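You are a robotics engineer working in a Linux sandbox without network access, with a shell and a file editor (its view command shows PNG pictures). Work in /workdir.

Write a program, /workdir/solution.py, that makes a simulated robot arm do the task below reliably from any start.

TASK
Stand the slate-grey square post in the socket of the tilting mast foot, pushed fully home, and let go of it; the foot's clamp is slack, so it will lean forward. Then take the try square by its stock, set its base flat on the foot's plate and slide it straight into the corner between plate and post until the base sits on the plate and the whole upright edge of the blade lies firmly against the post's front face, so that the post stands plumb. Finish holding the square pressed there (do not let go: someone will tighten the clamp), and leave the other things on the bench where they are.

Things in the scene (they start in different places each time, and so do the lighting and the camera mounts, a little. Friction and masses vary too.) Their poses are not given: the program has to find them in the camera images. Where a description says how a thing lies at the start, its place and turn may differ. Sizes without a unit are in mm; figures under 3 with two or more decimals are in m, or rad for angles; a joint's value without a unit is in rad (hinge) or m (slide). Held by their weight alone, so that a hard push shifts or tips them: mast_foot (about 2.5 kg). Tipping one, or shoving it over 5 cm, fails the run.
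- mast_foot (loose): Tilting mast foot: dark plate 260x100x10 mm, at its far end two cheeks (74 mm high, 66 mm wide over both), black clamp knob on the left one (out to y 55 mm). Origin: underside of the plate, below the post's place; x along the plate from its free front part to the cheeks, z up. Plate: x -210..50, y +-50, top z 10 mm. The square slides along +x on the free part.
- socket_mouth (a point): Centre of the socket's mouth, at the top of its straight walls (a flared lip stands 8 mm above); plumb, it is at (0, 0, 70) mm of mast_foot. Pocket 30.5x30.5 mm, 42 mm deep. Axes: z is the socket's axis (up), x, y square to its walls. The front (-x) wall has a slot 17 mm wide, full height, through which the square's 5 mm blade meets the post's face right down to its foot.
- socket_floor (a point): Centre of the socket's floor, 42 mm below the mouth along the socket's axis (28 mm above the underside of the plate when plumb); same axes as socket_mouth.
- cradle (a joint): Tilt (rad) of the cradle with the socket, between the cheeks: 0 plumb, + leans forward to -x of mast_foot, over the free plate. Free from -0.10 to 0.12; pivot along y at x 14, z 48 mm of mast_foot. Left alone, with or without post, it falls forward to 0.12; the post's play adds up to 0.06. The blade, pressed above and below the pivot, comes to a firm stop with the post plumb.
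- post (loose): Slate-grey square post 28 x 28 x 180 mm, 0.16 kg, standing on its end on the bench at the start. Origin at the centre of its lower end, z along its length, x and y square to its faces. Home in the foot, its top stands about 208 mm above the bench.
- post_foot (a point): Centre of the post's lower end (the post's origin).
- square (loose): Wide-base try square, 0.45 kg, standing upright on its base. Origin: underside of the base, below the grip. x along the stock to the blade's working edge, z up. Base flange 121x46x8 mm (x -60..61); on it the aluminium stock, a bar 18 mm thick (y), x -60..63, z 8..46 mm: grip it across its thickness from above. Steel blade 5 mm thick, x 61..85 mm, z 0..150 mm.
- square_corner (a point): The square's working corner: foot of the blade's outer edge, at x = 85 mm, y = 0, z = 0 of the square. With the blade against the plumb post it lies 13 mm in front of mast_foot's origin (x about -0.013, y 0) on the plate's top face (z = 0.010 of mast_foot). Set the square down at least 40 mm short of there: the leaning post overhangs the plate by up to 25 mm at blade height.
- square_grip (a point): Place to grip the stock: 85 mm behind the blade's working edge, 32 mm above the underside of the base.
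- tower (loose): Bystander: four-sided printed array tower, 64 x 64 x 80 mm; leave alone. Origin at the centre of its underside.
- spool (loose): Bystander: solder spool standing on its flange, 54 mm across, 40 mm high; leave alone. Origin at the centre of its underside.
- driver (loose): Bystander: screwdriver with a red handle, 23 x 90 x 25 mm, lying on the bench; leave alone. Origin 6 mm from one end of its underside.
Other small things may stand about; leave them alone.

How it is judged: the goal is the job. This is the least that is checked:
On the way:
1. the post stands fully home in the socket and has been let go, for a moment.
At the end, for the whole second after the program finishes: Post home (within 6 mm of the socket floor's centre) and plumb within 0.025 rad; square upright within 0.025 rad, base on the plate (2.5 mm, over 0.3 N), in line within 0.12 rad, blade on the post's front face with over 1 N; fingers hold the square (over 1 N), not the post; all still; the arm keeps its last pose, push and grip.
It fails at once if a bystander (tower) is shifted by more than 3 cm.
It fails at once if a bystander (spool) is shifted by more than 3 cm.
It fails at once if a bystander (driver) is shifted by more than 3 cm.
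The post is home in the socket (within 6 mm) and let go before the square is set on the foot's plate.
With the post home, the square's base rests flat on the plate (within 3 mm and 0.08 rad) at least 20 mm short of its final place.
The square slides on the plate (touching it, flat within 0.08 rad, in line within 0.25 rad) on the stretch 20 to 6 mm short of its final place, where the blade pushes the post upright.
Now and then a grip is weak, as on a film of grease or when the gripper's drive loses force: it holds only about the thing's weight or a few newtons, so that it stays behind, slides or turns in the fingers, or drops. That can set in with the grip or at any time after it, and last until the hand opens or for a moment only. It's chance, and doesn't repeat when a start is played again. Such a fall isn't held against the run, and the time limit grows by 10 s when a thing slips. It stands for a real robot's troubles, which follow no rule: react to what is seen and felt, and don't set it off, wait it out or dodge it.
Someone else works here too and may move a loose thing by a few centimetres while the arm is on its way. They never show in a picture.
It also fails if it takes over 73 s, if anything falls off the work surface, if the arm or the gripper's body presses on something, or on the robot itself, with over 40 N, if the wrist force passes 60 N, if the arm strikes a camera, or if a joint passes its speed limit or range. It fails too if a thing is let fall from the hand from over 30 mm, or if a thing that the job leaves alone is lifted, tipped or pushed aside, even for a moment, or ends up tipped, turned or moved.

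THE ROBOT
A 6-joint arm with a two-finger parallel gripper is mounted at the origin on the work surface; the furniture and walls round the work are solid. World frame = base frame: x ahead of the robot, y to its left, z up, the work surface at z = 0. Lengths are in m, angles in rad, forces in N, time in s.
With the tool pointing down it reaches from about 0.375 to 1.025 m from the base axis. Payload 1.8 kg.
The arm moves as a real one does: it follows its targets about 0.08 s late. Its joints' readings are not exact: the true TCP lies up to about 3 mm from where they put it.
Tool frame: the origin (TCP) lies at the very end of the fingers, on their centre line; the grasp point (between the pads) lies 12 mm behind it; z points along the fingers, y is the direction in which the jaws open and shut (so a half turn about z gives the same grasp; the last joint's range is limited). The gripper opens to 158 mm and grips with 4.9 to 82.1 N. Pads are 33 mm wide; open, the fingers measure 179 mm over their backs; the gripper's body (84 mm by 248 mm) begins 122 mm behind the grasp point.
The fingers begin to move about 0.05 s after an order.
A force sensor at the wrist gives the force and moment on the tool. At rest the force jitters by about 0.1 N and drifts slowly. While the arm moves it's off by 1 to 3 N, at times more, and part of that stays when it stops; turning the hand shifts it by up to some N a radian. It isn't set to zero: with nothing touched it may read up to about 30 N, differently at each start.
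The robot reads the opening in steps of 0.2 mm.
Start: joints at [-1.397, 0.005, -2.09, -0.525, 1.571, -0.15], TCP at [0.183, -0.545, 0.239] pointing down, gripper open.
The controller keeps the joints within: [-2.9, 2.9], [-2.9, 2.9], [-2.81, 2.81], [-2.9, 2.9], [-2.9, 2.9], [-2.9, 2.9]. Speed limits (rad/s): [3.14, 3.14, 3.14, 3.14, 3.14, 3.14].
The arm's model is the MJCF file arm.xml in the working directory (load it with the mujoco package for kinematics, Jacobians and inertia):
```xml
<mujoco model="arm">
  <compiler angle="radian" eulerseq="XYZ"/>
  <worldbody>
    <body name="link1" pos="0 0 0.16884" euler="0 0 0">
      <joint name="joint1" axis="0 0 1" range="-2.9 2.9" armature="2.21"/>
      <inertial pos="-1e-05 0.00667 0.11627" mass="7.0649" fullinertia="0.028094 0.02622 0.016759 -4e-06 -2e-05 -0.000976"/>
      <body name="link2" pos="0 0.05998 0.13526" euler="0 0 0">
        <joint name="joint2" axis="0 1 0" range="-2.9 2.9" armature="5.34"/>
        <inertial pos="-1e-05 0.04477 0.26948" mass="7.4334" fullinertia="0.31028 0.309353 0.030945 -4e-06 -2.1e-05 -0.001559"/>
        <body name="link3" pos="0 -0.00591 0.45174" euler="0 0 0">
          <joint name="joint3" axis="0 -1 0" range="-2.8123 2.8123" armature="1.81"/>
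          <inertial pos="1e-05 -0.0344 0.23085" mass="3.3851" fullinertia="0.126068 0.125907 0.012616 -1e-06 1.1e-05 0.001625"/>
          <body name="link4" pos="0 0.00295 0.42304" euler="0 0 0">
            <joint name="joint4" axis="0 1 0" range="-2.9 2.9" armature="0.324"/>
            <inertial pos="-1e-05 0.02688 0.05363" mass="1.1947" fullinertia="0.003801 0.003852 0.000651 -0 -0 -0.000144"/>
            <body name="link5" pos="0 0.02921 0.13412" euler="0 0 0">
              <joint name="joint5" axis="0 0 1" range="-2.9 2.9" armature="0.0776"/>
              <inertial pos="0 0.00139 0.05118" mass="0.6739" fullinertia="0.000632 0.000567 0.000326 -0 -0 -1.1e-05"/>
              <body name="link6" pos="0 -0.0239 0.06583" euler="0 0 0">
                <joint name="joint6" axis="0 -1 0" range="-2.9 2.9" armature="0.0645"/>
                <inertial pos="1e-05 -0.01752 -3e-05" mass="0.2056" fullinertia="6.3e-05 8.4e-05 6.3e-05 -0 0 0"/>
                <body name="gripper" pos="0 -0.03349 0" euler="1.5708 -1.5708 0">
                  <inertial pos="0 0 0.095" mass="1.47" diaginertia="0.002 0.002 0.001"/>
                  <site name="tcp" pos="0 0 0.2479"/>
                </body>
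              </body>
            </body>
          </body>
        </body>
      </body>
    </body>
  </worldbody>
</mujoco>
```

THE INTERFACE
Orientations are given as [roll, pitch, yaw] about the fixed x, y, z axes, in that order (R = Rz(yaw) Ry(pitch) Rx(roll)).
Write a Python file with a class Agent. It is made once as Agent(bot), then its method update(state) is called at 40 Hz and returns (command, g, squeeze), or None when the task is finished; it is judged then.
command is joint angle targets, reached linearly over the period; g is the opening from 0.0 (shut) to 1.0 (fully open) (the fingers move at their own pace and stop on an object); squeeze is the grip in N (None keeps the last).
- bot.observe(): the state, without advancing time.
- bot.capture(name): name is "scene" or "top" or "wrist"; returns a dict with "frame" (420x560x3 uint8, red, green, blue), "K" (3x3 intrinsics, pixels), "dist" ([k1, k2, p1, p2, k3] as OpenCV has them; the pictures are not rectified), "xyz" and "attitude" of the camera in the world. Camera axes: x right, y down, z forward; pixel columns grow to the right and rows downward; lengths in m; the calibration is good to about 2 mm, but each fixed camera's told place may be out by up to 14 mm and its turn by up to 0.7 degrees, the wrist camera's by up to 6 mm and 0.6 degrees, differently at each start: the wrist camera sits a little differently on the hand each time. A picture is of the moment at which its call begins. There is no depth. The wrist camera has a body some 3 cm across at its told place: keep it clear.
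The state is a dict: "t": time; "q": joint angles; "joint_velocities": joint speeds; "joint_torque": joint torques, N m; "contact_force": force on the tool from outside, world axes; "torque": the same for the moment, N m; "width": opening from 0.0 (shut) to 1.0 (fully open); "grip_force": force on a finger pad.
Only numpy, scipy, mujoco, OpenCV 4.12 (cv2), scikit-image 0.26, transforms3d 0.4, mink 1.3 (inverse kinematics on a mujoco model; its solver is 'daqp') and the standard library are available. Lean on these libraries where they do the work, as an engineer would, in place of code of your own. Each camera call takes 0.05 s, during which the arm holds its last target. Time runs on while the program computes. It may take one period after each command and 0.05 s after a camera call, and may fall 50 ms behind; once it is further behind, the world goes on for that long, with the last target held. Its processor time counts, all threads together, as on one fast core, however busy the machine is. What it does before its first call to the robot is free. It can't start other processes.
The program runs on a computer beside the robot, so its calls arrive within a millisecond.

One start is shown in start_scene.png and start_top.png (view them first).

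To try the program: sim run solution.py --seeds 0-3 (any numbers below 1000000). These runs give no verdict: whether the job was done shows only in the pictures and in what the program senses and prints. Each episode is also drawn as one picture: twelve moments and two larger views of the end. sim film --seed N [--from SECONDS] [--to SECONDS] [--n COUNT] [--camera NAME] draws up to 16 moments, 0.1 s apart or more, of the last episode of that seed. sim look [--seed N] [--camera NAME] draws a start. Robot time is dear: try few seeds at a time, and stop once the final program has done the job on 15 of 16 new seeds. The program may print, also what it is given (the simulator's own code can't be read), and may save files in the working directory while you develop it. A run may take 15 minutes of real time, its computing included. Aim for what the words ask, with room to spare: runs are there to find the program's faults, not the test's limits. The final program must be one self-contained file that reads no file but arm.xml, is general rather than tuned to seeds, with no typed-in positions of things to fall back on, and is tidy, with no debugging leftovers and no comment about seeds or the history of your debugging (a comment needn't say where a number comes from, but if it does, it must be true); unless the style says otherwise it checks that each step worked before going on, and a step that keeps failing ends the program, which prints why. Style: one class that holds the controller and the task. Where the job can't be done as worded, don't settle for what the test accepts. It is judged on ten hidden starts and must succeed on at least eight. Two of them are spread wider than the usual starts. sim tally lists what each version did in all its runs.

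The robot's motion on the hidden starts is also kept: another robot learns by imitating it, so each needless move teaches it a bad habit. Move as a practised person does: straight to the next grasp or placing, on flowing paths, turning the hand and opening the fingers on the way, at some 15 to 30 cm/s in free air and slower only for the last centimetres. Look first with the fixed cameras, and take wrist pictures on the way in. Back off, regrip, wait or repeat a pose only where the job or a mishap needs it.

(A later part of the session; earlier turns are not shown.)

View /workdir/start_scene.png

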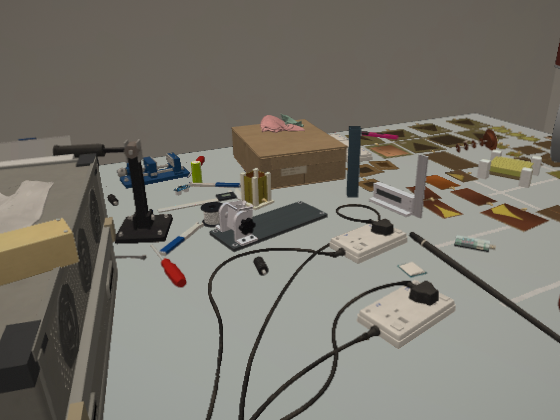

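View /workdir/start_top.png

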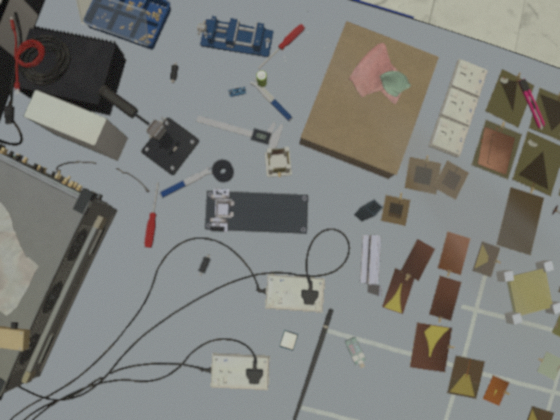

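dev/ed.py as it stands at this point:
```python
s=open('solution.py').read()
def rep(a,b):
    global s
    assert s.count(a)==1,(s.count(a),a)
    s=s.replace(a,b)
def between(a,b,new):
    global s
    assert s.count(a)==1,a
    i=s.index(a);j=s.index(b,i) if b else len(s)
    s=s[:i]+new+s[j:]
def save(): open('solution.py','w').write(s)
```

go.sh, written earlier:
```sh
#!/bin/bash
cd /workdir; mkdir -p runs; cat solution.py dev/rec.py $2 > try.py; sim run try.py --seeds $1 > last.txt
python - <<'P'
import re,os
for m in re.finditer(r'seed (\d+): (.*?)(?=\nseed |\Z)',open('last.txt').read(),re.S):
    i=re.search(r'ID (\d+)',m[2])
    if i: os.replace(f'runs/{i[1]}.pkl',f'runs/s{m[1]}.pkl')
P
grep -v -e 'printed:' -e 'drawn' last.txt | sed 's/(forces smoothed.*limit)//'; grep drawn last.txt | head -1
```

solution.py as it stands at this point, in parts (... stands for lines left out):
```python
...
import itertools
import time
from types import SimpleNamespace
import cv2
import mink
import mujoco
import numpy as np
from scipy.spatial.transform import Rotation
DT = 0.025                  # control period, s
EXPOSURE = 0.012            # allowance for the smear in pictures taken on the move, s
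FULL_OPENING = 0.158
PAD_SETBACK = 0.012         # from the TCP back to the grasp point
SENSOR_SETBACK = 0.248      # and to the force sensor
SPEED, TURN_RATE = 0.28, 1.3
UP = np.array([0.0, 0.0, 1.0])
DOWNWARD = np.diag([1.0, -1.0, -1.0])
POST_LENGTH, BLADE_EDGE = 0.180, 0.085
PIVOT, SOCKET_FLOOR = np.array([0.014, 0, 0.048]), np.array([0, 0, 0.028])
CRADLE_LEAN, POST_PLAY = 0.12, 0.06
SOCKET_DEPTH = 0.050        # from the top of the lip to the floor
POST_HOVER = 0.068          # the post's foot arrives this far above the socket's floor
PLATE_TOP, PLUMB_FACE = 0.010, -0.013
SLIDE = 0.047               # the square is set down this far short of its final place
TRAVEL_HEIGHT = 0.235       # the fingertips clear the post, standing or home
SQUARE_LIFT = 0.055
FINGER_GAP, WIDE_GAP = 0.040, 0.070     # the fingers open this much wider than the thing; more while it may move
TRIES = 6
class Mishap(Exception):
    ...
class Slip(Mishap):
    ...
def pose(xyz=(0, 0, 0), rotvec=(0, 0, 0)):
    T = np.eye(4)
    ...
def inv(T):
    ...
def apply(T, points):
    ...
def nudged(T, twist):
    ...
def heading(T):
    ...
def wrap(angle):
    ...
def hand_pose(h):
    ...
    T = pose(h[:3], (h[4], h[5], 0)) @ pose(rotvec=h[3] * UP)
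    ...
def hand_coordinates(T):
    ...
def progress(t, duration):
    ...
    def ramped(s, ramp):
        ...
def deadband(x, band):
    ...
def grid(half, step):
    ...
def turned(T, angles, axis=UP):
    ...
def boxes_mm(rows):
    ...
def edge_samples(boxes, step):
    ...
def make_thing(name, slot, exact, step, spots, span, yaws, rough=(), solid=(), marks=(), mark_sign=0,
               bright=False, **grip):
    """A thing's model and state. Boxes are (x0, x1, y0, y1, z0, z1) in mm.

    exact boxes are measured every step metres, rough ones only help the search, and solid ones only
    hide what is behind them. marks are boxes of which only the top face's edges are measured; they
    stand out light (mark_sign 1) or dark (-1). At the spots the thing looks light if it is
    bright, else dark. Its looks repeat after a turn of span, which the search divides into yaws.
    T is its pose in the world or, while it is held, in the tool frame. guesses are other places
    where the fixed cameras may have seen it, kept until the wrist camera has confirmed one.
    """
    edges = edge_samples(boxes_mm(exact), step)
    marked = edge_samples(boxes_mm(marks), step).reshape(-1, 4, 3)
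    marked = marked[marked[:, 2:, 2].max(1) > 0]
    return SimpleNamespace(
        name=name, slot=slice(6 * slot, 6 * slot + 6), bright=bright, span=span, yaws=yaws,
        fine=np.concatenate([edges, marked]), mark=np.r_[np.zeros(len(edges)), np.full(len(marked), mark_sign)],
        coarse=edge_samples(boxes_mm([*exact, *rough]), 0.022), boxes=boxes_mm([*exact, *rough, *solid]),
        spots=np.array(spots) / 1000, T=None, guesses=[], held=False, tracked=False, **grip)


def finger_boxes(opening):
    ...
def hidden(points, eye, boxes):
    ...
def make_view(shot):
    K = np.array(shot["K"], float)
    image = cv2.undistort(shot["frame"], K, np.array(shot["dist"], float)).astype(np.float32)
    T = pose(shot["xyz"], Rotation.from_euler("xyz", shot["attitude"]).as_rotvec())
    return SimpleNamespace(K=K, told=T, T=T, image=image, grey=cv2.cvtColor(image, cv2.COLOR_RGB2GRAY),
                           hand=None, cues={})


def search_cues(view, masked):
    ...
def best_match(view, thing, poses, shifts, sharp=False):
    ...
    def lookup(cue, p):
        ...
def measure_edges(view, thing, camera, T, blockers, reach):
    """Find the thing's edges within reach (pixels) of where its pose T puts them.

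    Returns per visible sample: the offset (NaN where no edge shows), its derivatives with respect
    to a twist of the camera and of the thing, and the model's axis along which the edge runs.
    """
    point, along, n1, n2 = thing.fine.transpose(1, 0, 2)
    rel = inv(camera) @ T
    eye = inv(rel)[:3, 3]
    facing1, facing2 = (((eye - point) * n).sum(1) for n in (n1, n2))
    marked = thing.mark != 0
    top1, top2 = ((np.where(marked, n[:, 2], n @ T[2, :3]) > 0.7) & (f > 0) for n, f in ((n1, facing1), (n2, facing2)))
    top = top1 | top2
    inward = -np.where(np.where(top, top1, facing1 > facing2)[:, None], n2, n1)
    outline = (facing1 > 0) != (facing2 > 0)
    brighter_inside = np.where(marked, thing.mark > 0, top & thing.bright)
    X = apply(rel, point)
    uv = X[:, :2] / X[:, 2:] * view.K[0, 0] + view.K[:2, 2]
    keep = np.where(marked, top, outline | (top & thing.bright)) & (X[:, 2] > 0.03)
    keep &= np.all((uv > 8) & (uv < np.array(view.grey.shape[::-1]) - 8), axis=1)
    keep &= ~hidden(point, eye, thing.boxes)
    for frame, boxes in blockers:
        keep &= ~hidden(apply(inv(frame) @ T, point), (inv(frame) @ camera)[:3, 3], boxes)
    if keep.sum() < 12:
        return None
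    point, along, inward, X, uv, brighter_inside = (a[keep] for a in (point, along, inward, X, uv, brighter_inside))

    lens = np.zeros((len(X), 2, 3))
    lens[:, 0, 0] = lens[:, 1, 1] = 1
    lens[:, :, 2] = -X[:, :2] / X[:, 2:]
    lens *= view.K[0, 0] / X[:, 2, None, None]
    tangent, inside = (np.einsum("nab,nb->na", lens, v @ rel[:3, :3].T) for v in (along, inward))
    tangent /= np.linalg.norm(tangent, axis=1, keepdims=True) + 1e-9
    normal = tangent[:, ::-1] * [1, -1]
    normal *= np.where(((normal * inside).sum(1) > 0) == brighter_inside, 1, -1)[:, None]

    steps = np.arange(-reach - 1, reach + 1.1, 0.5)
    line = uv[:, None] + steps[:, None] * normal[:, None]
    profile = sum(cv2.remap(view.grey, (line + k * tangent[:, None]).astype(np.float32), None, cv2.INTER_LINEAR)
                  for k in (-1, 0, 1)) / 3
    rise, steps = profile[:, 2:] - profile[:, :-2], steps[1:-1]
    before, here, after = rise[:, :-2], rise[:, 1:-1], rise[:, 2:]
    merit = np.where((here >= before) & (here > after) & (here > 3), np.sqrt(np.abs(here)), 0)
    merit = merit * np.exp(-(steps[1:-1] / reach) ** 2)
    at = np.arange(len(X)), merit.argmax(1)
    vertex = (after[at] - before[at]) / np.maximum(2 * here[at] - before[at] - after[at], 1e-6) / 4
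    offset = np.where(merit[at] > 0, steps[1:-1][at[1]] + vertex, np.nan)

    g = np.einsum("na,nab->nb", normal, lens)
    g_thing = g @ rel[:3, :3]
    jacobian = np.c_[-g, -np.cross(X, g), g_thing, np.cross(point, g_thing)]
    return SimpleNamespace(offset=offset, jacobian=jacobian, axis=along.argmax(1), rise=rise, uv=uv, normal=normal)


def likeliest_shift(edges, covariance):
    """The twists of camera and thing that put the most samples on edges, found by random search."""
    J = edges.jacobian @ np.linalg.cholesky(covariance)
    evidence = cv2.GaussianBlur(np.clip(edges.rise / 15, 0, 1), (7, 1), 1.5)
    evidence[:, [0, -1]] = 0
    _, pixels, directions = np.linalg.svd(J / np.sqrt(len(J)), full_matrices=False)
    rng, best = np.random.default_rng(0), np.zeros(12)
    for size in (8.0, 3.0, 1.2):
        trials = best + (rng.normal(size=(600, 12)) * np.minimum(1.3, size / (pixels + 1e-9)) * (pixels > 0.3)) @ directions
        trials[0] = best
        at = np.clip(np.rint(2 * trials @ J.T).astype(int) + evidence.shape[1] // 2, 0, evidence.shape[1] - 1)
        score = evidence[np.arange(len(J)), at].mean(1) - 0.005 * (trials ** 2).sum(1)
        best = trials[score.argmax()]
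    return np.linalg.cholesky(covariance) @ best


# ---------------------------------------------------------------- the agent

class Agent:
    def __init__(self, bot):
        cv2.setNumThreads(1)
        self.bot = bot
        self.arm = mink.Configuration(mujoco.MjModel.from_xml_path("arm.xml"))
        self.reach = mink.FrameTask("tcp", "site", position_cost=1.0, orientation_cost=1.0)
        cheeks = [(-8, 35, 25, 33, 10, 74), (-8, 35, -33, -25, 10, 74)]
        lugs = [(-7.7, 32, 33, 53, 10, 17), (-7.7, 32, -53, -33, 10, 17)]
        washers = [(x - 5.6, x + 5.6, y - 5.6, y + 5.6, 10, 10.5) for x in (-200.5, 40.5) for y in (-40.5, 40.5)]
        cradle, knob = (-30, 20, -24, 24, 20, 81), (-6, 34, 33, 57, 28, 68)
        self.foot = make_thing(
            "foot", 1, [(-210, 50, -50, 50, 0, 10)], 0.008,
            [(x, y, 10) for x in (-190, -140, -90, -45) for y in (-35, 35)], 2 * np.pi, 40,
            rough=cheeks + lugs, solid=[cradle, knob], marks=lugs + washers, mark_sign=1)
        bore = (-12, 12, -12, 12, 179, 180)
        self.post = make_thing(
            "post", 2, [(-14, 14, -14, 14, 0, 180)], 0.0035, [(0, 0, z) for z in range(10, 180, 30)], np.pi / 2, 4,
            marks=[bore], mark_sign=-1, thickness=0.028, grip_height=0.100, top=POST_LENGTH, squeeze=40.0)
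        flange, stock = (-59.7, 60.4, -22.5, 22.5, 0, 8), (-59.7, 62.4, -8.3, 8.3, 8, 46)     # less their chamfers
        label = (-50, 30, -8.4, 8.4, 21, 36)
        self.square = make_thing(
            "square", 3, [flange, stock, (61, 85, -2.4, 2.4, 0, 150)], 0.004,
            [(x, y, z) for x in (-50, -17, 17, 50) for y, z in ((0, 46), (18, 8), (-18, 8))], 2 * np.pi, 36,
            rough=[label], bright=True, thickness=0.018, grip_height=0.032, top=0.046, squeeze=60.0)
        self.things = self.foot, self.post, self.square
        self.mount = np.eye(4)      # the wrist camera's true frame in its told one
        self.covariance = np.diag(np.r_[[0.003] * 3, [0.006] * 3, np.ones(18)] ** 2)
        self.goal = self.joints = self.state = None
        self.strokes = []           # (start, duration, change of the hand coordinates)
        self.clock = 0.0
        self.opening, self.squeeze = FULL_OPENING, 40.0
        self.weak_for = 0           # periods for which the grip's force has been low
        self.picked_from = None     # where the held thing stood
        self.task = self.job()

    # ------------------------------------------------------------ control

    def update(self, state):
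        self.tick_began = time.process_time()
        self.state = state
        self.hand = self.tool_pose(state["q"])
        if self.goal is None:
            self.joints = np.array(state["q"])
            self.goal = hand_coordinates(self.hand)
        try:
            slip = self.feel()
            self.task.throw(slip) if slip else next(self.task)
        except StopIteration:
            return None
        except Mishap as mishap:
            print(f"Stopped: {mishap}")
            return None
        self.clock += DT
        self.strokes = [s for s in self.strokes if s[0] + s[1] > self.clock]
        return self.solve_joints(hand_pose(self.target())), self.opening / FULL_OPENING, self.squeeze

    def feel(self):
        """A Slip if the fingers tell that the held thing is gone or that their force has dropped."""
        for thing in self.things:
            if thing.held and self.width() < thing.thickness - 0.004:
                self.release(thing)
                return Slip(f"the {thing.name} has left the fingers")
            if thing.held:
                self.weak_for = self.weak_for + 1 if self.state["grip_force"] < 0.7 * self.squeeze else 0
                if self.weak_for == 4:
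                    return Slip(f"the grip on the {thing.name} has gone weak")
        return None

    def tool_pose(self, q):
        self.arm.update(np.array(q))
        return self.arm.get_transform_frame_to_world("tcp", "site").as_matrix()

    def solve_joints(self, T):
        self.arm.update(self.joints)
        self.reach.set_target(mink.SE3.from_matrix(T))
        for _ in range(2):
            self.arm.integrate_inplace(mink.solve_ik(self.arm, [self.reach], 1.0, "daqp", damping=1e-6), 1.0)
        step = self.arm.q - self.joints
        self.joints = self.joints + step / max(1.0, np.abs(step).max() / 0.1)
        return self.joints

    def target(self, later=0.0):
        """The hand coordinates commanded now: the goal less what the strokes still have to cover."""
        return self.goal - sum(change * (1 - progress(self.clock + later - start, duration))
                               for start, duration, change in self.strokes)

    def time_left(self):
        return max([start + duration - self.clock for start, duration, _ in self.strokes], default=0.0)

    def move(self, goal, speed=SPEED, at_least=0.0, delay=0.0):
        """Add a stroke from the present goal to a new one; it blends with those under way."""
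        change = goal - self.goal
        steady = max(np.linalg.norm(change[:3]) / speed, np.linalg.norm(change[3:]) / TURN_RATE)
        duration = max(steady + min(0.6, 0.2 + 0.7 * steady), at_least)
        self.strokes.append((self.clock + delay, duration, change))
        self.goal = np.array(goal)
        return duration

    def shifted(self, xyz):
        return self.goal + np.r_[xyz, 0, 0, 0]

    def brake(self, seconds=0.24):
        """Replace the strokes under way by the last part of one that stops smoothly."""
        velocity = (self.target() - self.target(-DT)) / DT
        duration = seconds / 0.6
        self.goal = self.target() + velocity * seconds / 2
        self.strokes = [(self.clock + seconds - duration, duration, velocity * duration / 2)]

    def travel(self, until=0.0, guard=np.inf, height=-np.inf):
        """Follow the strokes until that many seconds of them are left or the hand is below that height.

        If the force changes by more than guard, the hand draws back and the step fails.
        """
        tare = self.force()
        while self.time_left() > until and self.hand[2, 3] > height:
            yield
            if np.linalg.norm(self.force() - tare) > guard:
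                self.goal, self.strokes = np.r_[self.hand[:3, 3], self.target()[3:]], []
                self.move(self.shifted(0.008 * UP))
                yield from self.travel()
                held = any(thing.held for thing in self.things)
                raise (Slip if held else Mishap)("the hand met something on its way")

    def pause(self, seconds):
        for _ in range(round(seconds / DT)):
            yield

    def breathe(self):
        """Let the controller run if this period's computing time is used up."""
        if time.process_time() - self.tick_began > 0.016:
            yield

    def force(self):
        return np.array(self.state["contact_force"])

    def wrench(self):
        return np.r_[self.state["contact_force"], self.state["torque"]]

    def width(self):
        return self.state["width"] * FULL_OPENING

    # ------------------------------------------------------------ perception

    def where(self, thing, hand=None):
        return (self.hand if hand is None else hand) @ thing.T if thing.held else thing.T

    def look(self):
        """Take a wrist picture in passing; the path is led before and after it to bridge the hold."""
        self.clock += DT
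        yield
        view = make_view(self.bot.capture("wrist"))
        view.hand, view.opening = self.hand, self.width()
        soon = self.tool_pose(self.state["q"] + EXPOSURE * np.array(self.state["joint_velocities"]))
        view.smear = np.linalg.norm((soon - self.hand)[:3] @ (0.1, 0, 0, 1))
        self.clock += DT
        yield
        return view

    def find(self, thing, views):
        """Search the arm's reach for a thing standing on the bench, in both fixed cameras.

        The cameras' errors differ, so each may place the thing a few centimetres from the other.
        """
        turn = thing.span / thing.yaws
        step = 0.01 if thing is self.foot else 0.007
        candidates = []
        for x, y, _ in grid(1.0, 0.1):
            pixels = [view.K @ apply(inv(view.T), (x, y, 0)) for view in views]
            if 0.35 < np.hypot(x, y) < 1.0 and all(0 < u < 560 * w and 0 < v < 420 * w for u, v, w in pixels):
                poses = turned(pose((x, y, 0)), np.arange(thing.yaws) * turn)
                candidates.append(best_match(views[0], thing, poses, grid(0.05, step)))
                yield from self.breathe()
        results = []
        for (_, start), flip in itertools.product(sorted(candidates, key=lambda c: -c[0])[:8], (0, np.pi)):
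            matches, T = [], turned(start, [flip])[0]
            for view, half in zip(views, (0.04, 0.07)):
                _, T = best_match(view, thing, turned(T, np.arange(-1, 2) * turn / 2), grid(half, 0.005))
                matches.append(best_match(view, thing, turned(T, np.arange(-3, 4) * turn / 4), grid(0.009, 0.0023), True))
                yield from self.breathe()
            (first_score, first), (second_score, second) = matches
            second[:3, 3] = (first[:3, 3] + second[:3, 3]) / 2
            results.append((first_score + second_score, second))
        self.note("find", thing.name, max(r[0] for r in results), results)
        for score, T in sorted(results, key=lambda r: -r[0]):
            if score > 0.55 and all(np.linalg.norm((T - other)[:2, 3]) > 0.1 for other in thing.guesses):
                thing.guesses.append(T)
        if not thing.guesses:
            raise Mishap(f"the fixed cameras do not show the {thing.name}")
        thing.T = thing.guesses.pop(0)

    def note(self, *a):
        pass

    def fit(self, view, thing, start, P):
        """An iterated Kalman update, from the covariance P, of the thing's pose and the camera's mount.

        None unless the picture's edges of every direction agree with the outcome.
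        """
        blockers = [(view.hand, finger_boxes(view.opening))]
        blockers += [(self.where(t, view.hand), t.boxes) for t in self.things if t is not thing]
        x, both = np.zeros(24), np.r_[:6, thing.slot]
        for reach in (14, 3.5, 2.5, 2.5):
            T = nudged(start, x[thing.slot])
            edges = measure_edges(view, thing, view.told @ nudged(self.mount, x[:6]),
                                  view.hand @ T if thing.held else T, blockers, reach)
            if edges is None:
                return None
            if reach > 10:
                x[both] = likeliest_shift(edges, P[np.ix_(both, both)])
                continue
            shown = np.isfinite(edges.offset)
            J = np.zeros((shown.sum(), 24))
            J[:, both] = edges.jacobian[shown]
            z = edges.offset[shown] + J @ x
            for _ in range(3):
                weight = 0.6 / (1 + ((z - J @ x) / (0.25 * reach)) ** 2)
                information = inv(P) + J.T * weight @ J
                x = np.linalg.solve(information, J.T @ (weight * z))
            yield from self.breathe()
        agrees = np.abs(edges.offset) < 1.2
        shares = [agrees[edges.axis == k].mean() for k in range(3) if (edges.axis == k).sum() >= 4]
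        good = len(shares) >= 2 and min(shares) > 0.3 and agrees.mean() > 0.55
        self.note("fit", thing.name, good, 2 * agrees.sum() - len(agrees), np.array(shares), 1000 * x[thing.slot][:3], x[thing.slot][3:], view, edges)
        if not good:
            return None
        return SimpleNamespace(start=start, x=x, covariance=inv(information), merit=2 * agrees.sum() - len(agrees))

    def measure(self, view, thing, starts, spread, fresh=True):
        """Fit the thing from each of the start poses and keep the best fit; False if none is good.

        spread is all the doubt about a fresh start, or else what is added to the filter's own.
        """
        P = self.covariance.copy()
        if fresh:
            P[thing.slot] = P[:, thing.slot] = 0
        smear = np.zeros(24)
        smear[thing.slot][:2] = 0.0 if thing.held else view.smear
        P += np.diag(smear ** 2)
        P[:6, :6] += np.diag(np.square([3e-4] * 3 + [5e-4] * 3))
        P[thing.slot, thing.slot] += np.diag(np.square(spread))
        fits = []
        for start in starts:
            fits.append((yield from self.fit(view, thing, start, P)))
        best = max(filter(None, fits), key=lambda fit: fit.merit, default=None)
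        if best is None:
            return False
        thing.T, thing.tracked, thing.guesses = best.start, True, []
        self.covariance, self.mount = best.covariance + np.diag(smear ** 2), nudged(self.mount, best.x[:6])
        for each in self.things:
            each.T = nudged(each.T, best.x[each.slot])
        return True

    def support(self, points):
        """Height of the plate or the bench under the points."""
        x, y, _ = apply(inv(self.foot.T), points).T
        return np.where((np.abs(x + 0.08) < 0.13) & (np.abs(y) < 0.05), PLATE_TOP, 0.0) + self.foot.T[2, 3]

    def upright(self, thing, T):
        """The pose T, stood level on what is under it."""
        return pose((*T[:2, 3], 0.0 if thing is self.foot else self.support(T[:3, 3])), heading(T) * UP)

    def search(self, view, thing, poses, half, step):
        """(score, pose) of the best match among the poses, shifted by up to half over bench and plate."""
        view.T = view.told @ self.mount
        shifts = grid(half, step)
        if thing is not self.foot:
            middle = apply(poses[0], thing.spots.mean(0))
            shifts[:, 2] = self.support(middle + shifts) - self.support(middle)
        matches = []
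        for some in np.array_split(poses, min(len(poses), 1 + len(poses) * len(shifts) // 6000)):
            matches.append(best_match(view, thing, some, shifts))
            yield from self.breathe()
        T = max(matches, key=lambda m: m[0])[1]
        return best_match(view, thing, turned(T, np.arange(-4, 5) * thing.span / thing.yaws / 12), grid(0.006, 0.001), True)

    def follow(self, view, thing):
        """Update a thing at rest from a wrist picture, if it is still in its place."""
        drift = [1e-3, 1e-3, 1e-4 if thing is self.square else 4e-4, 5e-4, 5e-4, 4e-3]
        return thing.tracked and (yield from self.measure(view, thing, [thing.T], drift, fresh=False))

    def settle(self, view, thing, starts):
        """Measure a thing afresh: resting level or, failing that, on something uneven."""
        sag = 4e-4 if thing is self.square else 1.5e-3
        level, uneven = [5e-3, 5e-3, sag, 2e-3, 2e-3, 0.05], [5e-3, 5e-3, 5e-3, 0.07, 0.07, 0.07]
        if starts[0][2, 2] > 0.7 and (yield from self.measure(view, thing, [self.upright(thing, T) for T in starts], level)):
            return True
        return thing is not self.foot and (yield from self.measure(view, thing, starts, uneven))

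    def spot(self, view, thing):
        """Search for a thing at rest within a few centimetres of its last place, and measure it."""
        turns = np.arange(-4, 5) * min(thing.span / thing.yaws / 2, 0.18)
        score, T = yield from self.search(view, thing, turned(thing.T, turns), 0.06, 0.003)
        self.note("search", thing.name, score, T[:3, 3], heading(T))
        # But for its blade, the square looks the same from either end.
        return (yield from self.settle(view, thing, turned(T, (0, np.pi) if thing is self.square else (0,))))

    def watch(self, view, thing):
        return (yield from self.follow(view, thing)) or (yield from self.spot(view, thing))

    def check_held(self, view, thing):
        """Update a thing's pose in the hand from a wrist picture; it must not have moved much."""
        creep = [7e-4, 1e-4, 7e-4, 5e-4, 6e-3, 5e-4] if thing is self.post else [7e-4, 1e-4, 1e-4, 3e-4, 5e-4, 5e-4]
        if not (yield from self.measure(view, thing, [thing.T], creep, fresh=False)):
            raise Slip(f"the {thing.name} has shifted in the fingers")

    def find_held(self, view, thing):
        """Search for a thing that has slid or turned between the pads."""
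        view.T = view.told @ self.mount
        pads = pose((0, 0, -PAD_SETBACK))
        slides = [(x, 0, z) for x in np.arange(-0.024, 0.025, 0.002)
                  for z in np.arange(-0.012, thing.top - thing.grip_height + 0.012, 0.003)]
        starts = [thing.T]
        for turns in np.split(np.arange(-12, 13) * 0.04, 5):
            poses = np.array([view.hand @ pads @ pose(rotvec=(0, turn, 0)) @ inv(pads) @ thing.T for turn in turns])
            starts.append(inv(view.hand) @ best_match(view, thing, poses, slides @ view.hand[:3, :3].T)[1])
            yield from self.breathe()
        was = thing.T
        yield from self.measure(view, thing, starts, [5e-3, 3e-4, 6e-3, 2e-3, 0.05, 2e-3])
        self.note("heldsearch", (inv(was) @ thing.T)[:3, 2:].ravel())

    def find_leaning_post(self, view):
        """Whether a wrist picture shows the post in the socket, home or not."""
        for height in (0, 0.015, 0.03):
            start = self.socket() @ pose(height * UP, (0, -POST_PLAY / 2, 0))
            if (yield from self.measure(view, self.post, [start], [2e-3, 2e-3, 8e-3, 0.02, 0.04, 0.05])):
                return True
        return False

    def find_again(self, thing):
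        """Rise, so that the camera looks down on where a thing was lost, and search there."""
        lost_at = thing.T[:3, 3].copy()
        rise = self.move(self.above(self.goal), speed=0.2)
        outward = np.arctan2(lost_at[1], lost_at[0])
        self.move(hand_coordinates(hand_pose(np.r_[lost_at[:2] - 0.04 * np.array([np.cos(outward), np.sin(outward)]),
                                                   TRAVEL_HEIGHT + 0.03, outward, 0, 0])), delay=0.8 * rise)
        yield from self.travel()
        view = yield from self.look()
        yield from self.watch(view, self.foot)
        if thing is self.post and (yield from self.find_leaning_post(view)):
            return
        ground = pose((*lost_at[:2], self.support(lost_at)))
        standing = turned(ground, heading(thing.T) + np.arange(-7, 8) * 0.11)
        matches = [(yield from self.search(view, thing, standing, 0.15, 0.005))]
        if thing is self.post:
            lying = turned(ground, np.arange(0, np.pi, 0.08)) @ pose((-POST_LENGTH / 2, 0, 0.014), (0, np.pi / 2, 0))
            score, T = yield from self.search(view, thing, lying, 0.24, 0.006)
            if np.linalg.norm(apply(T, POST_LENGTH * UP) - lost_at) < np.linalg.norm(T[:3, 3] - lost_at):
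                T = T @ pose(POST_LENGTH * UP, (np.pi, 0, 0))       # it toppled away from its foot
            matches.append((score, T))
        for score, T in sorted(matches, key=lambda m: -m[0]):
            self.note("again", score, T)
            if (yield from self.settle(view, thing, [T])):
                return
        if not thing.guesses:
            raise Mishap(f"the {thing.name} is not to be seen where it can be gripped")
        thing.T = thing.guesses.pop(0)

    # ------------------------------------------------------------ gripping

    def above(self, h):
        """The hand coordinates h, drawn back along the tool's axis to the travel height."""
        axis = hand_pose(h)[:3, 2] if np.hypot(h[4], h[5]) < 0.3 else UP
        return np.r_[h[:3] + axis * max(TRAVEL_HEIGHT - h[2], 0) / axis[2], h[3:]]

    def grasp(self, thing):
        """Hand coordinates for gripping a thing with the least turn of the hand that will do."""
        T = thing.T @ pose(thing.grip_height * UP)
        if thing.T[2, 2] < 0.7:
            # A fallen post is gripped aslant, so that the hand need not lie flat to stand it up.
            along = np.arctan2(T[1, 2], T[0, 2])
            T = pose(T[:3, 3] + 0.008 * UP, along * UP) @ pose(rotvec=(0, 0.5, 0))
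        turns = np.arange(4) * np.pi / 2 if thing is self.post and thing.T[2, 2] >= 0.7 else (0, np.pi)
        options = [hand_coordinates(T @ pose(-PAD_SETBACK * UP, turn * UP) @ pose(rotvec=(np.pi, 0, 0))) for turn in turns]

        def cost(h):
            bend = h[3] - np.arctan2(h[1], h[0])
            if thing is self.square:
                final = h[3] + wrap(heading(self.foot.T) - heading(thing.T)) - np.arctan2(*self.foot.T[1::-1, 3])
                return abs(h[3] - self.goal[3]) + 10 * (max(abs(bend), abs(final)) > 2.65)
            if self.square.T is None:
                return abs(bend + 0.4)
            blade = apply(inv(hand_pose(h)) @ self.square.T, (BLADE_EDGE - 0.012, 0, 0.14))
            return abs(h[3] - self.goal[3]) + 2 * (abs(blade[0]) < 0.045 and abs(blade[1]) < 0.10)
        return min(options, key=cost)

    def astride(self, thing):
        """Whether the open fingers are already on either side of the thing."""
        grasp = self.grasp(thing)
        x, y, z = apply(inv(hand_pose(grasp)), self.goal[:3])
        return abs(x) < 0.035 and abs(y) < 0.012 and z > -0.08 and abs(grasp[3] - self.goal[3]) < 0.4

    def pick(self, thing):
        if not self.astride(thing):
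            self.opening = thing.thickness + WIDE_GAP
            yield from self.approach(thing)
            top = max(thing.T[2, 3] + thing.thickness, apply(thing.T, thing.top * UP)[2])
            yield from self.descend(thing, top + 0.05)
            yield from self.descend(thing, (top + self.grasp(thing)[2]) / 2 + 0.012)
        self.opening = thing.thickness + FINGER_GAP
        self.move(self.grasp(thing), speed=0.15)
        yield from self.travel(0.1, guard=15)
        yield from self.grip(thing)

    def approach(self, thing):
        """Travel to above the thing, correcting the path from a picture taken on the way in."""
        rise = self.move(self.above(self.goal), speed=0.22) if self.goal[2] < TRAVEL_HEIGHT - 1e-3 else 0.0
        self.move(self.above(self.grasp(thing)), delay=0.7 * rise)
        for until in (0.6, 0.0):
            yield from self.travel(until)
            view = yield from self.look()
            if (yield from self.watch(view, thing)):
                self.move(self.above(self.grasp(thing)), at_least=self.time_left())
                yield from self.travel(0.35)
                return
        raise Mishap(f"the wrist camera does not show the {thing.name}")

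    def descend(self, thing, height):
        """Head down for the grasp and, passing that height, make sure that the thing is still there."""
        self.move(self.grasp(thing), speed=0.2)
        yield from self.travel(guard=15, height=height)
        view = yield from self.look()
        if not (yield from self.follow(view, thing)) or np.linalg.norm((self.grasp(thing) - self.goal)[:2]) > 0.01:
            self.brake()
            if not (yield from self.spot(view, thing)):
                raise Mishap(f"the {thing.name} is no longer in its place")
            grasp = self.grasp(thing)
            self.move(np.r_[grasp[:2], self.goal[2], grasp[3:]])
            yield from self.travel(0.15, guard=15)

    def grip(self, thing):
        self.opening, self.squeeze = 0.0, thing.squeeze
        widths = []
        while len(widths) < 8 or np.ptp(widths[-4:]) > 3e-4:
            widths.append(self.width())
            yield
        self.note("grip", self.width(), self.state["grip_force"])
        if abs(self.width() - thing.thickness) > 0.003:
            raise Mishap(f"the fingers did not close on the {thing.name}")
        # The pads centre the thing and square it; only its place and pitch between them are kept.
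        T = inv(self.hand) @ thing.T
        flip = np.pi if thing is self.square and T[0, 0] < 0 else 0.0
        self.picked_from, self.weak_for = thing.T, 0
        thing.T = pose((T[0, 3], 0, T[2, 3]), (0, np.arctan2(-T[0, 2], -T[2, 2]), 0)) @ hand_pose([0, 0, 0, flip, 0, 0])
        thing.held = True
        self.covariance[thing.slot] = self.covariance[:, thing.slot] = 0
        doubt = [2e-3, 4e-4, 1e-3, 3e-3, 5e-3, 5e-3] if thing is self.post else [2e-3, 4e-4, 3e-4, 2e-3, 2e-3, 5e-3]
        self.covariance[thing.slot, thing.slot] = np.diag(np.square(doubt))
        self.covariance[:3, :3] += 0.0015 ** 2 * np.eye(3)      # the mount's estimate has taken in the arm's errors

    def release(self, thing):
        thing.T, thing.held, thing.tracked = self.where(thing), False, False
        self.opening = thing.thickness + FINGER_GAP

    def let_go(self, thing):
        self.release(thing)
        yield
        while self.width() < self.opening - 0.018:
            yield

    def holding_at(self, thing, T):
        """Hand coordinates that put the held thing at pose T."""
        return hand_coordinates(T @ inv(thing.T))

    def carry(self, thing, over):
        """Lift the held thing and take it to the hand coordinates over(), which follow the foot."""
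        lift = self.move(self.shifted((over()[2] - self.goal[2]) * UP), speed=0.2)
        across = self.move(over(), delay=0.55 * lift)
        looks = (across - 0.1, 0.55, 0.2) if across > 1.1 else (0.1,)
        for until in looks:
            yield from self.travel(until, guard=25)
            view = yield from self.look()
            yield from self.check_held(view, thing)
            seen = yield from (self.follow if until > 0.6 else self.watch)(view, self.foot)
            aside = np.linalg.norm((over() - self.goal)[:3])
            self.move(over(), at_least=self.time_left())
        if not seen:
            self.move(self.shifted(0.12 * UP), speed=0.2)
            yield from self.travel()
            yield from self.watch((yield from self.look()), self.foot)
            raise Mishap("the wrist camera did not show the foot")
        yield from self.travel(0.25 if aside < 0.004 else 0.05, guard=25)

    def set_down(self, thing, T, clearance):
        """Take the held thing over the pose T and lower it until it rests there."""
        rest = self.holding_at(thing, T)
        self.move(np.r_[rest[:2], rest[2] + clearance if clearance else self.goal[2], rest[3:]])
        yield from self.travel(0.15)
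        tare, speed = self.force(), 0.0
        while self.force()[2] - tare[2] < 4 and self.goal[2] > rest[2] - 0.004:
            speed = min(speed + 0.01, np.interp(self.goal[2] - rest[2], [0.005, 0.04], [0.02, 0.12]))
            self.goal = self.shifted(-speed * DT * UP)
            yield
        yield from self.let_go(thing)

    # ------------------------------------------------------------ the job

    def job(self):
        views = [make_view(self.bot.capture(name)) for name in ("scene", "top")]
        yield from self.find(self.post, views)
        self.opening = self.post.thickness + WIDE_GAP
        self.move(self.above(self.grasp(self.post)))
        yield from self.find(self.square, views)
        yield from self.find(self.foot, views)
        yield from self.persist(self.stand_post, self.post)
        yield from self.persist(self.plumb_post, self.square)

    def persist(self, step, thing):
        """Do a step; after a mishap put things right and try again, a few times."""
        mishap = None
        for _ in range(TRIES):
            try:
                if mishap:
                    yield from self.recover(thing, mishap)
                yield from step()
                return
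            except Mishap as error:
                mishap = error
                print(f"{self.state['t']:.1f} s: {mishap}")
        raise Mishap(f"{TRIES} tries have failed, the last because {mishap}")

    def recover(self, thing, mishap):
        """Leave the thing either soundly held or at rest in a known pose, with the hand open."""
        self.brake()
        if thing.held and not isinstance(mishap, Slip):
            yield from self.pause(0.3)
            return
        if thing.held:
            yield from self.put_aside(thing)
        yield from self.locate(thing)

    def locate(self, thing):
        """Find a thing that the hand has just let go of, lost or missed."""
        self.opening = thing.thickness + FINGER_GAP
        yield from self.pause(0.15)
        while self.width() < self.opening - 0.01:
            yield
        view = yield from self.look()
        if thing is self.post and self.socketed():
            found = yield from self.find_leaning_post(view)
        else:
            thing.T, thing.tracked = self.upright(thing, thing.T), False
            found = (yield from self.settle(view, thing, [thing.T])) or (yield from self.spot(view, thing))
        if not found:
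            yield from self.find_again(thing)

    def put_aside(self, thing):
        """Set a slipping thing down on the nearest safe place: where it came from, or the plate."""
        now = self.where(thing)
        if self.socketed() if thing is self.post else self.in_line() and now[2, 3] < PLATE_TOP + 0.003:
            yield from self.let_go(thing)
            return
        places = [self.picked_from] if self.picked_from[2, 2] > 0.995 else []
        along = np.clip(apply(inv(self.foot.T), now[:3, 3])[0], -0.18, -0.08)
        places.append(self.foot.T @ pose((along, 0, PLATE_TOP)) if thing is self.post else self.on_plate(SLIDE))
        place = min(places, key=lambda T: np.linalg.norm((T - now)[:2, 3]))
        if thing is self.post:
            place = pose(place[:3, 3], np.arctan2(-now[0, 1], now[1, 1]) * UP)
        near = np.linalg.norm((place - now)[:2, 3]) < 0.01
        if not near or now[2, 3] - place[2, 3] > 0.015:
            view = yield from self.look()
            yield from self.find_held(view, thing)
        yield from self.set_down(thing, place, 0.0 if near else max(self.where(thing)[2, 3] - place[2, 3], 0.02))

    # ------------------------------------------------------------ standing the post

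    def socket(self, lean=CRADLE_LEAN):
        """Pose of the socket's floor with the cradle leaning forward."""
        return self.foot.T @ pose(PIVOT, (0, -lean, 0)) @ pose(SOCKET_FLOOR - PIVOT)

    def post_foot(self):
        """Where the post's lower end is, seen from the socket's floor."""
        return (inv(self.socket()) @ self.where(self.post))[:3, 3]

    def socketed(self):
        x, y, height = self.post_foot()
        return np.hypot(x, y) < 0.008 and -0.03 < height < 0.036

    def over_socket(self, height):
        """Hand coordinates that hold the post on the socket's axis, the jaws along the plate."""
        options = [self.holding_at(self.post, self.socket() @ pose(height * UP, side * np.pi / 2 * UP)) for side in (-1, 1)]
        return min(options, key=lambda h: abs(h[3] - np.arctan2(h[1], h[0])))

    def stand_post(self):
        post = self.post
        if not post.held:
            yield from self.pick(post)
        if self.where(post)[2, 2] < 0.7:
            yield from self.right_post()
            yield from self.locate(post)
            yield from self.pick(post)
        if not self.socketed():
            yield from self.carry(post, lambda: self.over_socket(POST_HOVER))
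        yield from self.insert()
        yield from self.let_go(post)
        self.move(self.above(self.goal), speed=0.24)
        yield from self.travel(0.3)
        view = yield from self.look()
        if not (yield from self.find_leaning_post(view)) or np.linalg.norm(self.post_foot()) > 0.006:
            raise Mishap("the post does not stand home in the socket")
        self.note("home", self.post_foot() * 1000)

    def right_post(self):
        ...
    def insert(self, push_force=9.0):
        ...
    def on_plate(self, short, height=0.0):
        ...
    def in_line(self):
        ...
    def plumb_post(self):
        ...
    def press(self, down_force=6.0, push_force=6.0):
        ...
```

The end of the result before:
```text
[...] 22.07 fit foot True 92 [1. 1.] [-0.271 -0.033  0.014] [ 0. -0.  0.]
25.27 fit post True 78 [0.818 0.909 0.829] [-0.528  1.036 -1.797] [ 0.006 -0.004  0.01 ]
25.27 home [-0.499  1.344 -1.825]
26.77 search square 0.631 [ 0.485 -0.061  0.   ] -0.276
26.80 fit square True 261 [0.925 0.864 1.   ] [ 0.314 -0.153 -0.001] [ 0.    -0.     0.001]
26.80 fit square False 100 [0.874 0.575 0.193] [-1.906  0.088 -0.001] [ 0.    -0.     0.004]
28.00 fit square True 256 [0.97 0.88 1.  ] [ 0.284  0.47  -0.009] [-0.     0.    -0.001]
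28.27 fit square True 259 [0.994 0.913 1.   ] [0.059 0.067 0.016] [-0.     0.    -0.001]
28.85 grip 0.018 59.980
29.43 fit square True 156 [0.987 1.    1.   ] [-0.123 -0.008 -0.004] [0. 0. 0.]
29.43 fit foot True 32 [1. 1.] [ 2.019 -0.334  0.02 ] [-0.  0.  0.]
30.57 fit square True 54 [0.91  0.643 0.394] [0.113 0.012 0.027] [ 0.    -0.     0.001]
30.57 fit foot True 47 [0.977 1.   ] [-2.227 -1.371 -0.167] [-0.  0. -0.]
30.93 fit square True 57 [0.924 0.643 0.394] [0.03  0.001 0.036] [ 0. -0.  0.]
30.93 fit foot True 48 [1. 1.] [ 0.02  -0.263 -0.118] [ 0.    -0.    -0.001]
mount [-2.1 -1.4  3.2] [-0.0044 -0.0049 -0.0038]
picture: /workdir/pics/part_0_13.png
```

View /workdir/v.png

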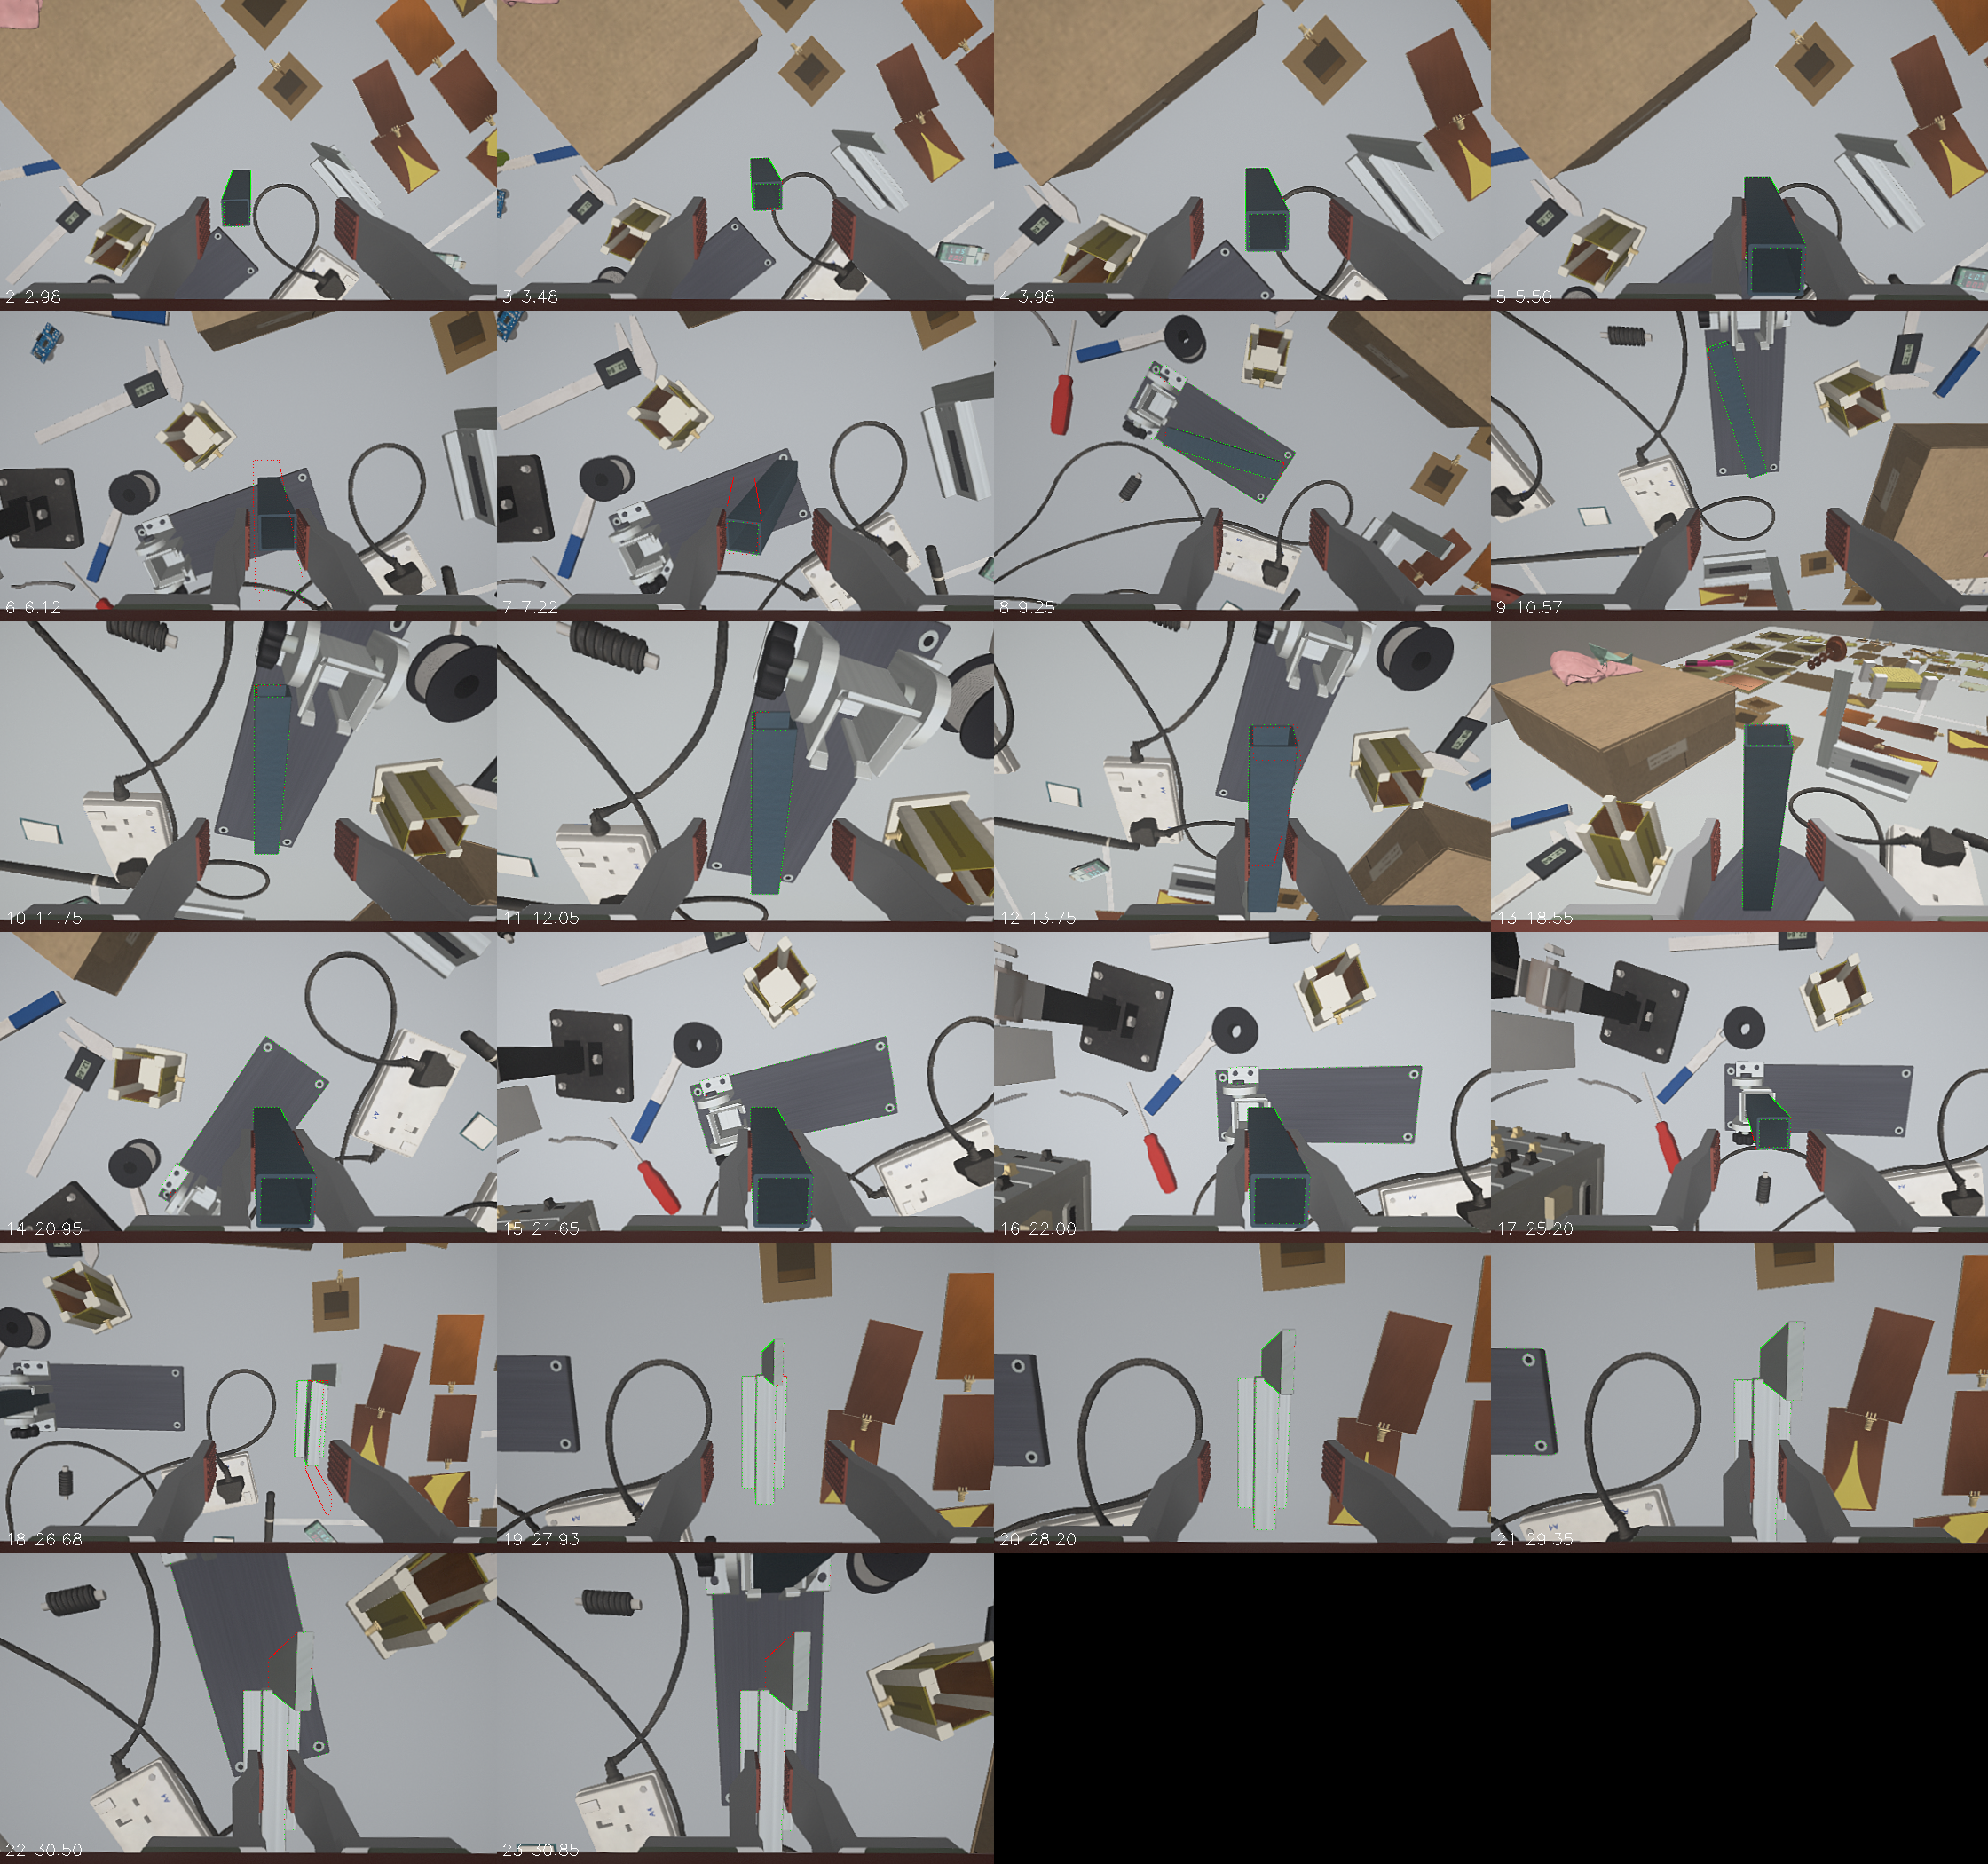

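```bash
cd /workdir; cat > dev/e7.py <<'E'
import sys;sys.path.insert(0,'dev')
from ed import *
import ed
rep("cv2.remap(view.grey, (line","cv2.remap(plane, (line")
rep("    steps = np.arange(-reach - 1","    plane = view.red if thing.bluish else view.grey\n    steps = np.arange(-reach - 1")
rep("bright=False, **grip):","bright=False, bluish=False, **grip):")
rep("bright=bright, span=span","bright=bright, bluish=bluish, span=span")
rep("marks=[bore], mark_sign=-1, thickness=0.028,","marks=[bore], mark_sign=-1, bluish=True, thickness=0.028,")
rep("hand=None, cues={})","red=image[..., 0].copy(), hand=None, cues={})")
rep('''        shares = [agrees[edges.axis == k].mean() for k in range(3) if (edges.axis == k).sum() >= 4]
        good = len(shares) >= 2 and min(shares) > 0.3 and agrees.mean() > 0.55
''','''        counts = np.where(shown, 1.0, 0.5)      # an edge that does not show may only lack contrast
        shares = [agrees[along].sum() / counts[along].sum() for along in edges.axis == np.c_[:3] if along.sum() >= 4]
        good = len(shares) >= 2 and min(shares) > 0.38 and agrees.sum() > 0.63 * counts.sum()
''')
between("    def socketed(self","    def over_socket",'''    def on_axis(self, within, below=POST_HOVER + 0.008):
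        """Whether the post's foot is that near the socket's axis, and lower than that above its floor."""
        x, y, height = self.post_foot()
        return np.hypot(x, y) < within and height < below

''')
rep("if thing is self.post and self.socketed():\n            found","if thing is self.post and self.on_axis(0.02):\n            found")
rep("        if not self.socketed():\n","        if not self.on_axis(0.004) and not self.on_axis(0.008, below=0.04):\n")
between("    def recover(self","    def locate(",'''    def recover(self, thing, mishap):
        """Leave the thing either held and fit to go on with, or at rest in a known pose."""
        self.brake()
        if thing.held and isinstance(mishap, Slip):
            yield from self.put_aside(thing)
        if not thing.held:
            yield from self.locate(thing)

''')
between("    def put_aside(self","    # ------------------------------------------------------------ standing",'''    def put_aside(self, thing):
        """Set a slipping thing down on the nearest safe place: where it came from, or the foot."""
        def resting():
            if thing is self.post:
                return self.on_axis(0.008, below=0.015)
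            return self.in_line() and (inv(self.foot.T) @ self.where(thing))[2, 3] < PLATE_TOP + 0.003

        if not resting() and np.linalg.norm((self.where(thing) - self.picked_from)[:3, 3]) > 0.015:
            yield from self.find_held((yield from self.look()), thing)
        if resting():
            yield from self.let_go(thing)
            return
        if thing is self.post and (self.on_axis(0.003) or self.on_axis(0.008, below=0.04)):
            return      # the socket is the nearest safe place
        now = self.where(thing)
        along = np.clip(apply(inv(self.foot.T), now[:3, 3])[0], -0.18, -0.08)
        places = [self.foot.T @ pose((along, 0, PLATE_TOP)) if thing is self.post else self.on_plate(SLIDE)]
        if self.picked_from[2, 2] > 0.995:
            places.append(self.picked_from)
        place = min(places, key=lambda T: np.linalg.norm((T - now)[:2, 3]))
        if thing is self.post:
            place = pose(place[:3, 3], np.arctan2(-now[0, 1], now[1, 1]) * UP)
        clearance = max(now[2, 3] - place[2, 3], 0.0)
        if np.linalg.norm((place - now)[:2, 3]) > 0.01:
            clearance = max(clearance + 0.008, 0.02)
        yield from self.set_down(thing, place, clearance)

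''')
rep("self.move(np.r_[rest[:2], rest[2] + clearance if clearance else self.goal[2], rest[3:]])","self.move(rest + np.r_[clearance * UP, 0, 0, 0])")
save()
E
python dev/e7.py
cat > dev/inj.py <<'E'
_R=Agent
class Agent(_R):
    _t0=None;_done=False;_mode=None
    def update(s,st):
        r=super().update(st)
        if r is None: return r
        if s._mode is None and s.post.T is not None:
            s._mode=MODES[int(s.post.T[0,3]*1e5)%len(MODES)];print('MODE',s._mode)
        if s._mode is None or s._done: return r
        who,delay,kind=s._mode;t=getattr(s,who)
        if t.held and s._t0 is None: s._t0=st['t']
        if s._t0 and st['t']>s._t0+delay:
            if kind=='weak':
                if not t.held: s._done=True;return r
                return r[0],r[1],4.9
            if st['t']>s._t0+delay+.15: s._done=True
            return r[0],(t.thickness+.002)/.158,r[2]
        return r
E
for m in "15 [('square',1.0,'weak')]" "16 [('square',1.1,'drop')]" "17 [('post',2.5,'weak')]" "18 [('square',4.3,'weak')]"; do set -- $m; (cat dev/inj.py; echo "MODES=$2") > dev/i.py; dev/go.sh $1 dev/i.py; done
```

```text
seed 15: ran (27.52 s)
  peaks : {'wrist_N': 12.07, 'joint_speed': 0.41}
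    MODE ('square', 1.0, 'weak')
    15.1 s: the grip on the square has gone weak
    18.8 s: the grip on the square has gone weak
    ID 1799215276427898755 t 26.225
1 run
seed 15 drawn, picture: /workdir/pics/film_30_15.png
seed 16: ran (24.2 s)
  peaks : {'wrist_N': 11.57, 'joint_speed': 0.5}; upsets: ['post was moved 20 mm at 2.6 s']
    MODE ('square', 1.1, 'drop')
    16.9 s: the grip on the square has gone weak
    17.0 s: the square has left the fingers
    20.0 s: the square is not to be seen where it can be gripped
    20.9 s: the square is not to be seen where it can be gripped
    21.9 s: the square is not to be seen where it can be gripped
    22.9 s: the square is not to be seen where it can be gripped
    Stopped: 6 tries have failed, the last because the square is not to be seen where it can be gripped
    ID 1799215340093330868 t 22.9
1 run
seed 16 drawn, picture: /workdir/pics/film_31_16.png
seed 17: ran (22.25 s)
  peaks : {'wrist_N': 8.87, 'joint_speed': 0.45}
    MODE ('post', 2.5, 'weak')
    8.1 s: the grip on the post has gone weak
    ID 1799215374616485534 t 20.95
1 run
seed 17 drawn, picture: /workdir/pics/film_32_17.png
seed 18: ran (28.92 s)
  peaks : {'wrist_N': 9.08, 'joint_speed': 0.55}; upsets: ['post was moved 35 mm at 3.7 s']
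    MODE ('square', 4.3, 'weak')
    14.3 s: the square has shifted in the fingers
    18.1 s: the grip on the square has gone weak
    ID 1799215406260956119 t 27.625
1 run
seed 18 drawn, picture: /workdir/pics/film_33_18.png
```

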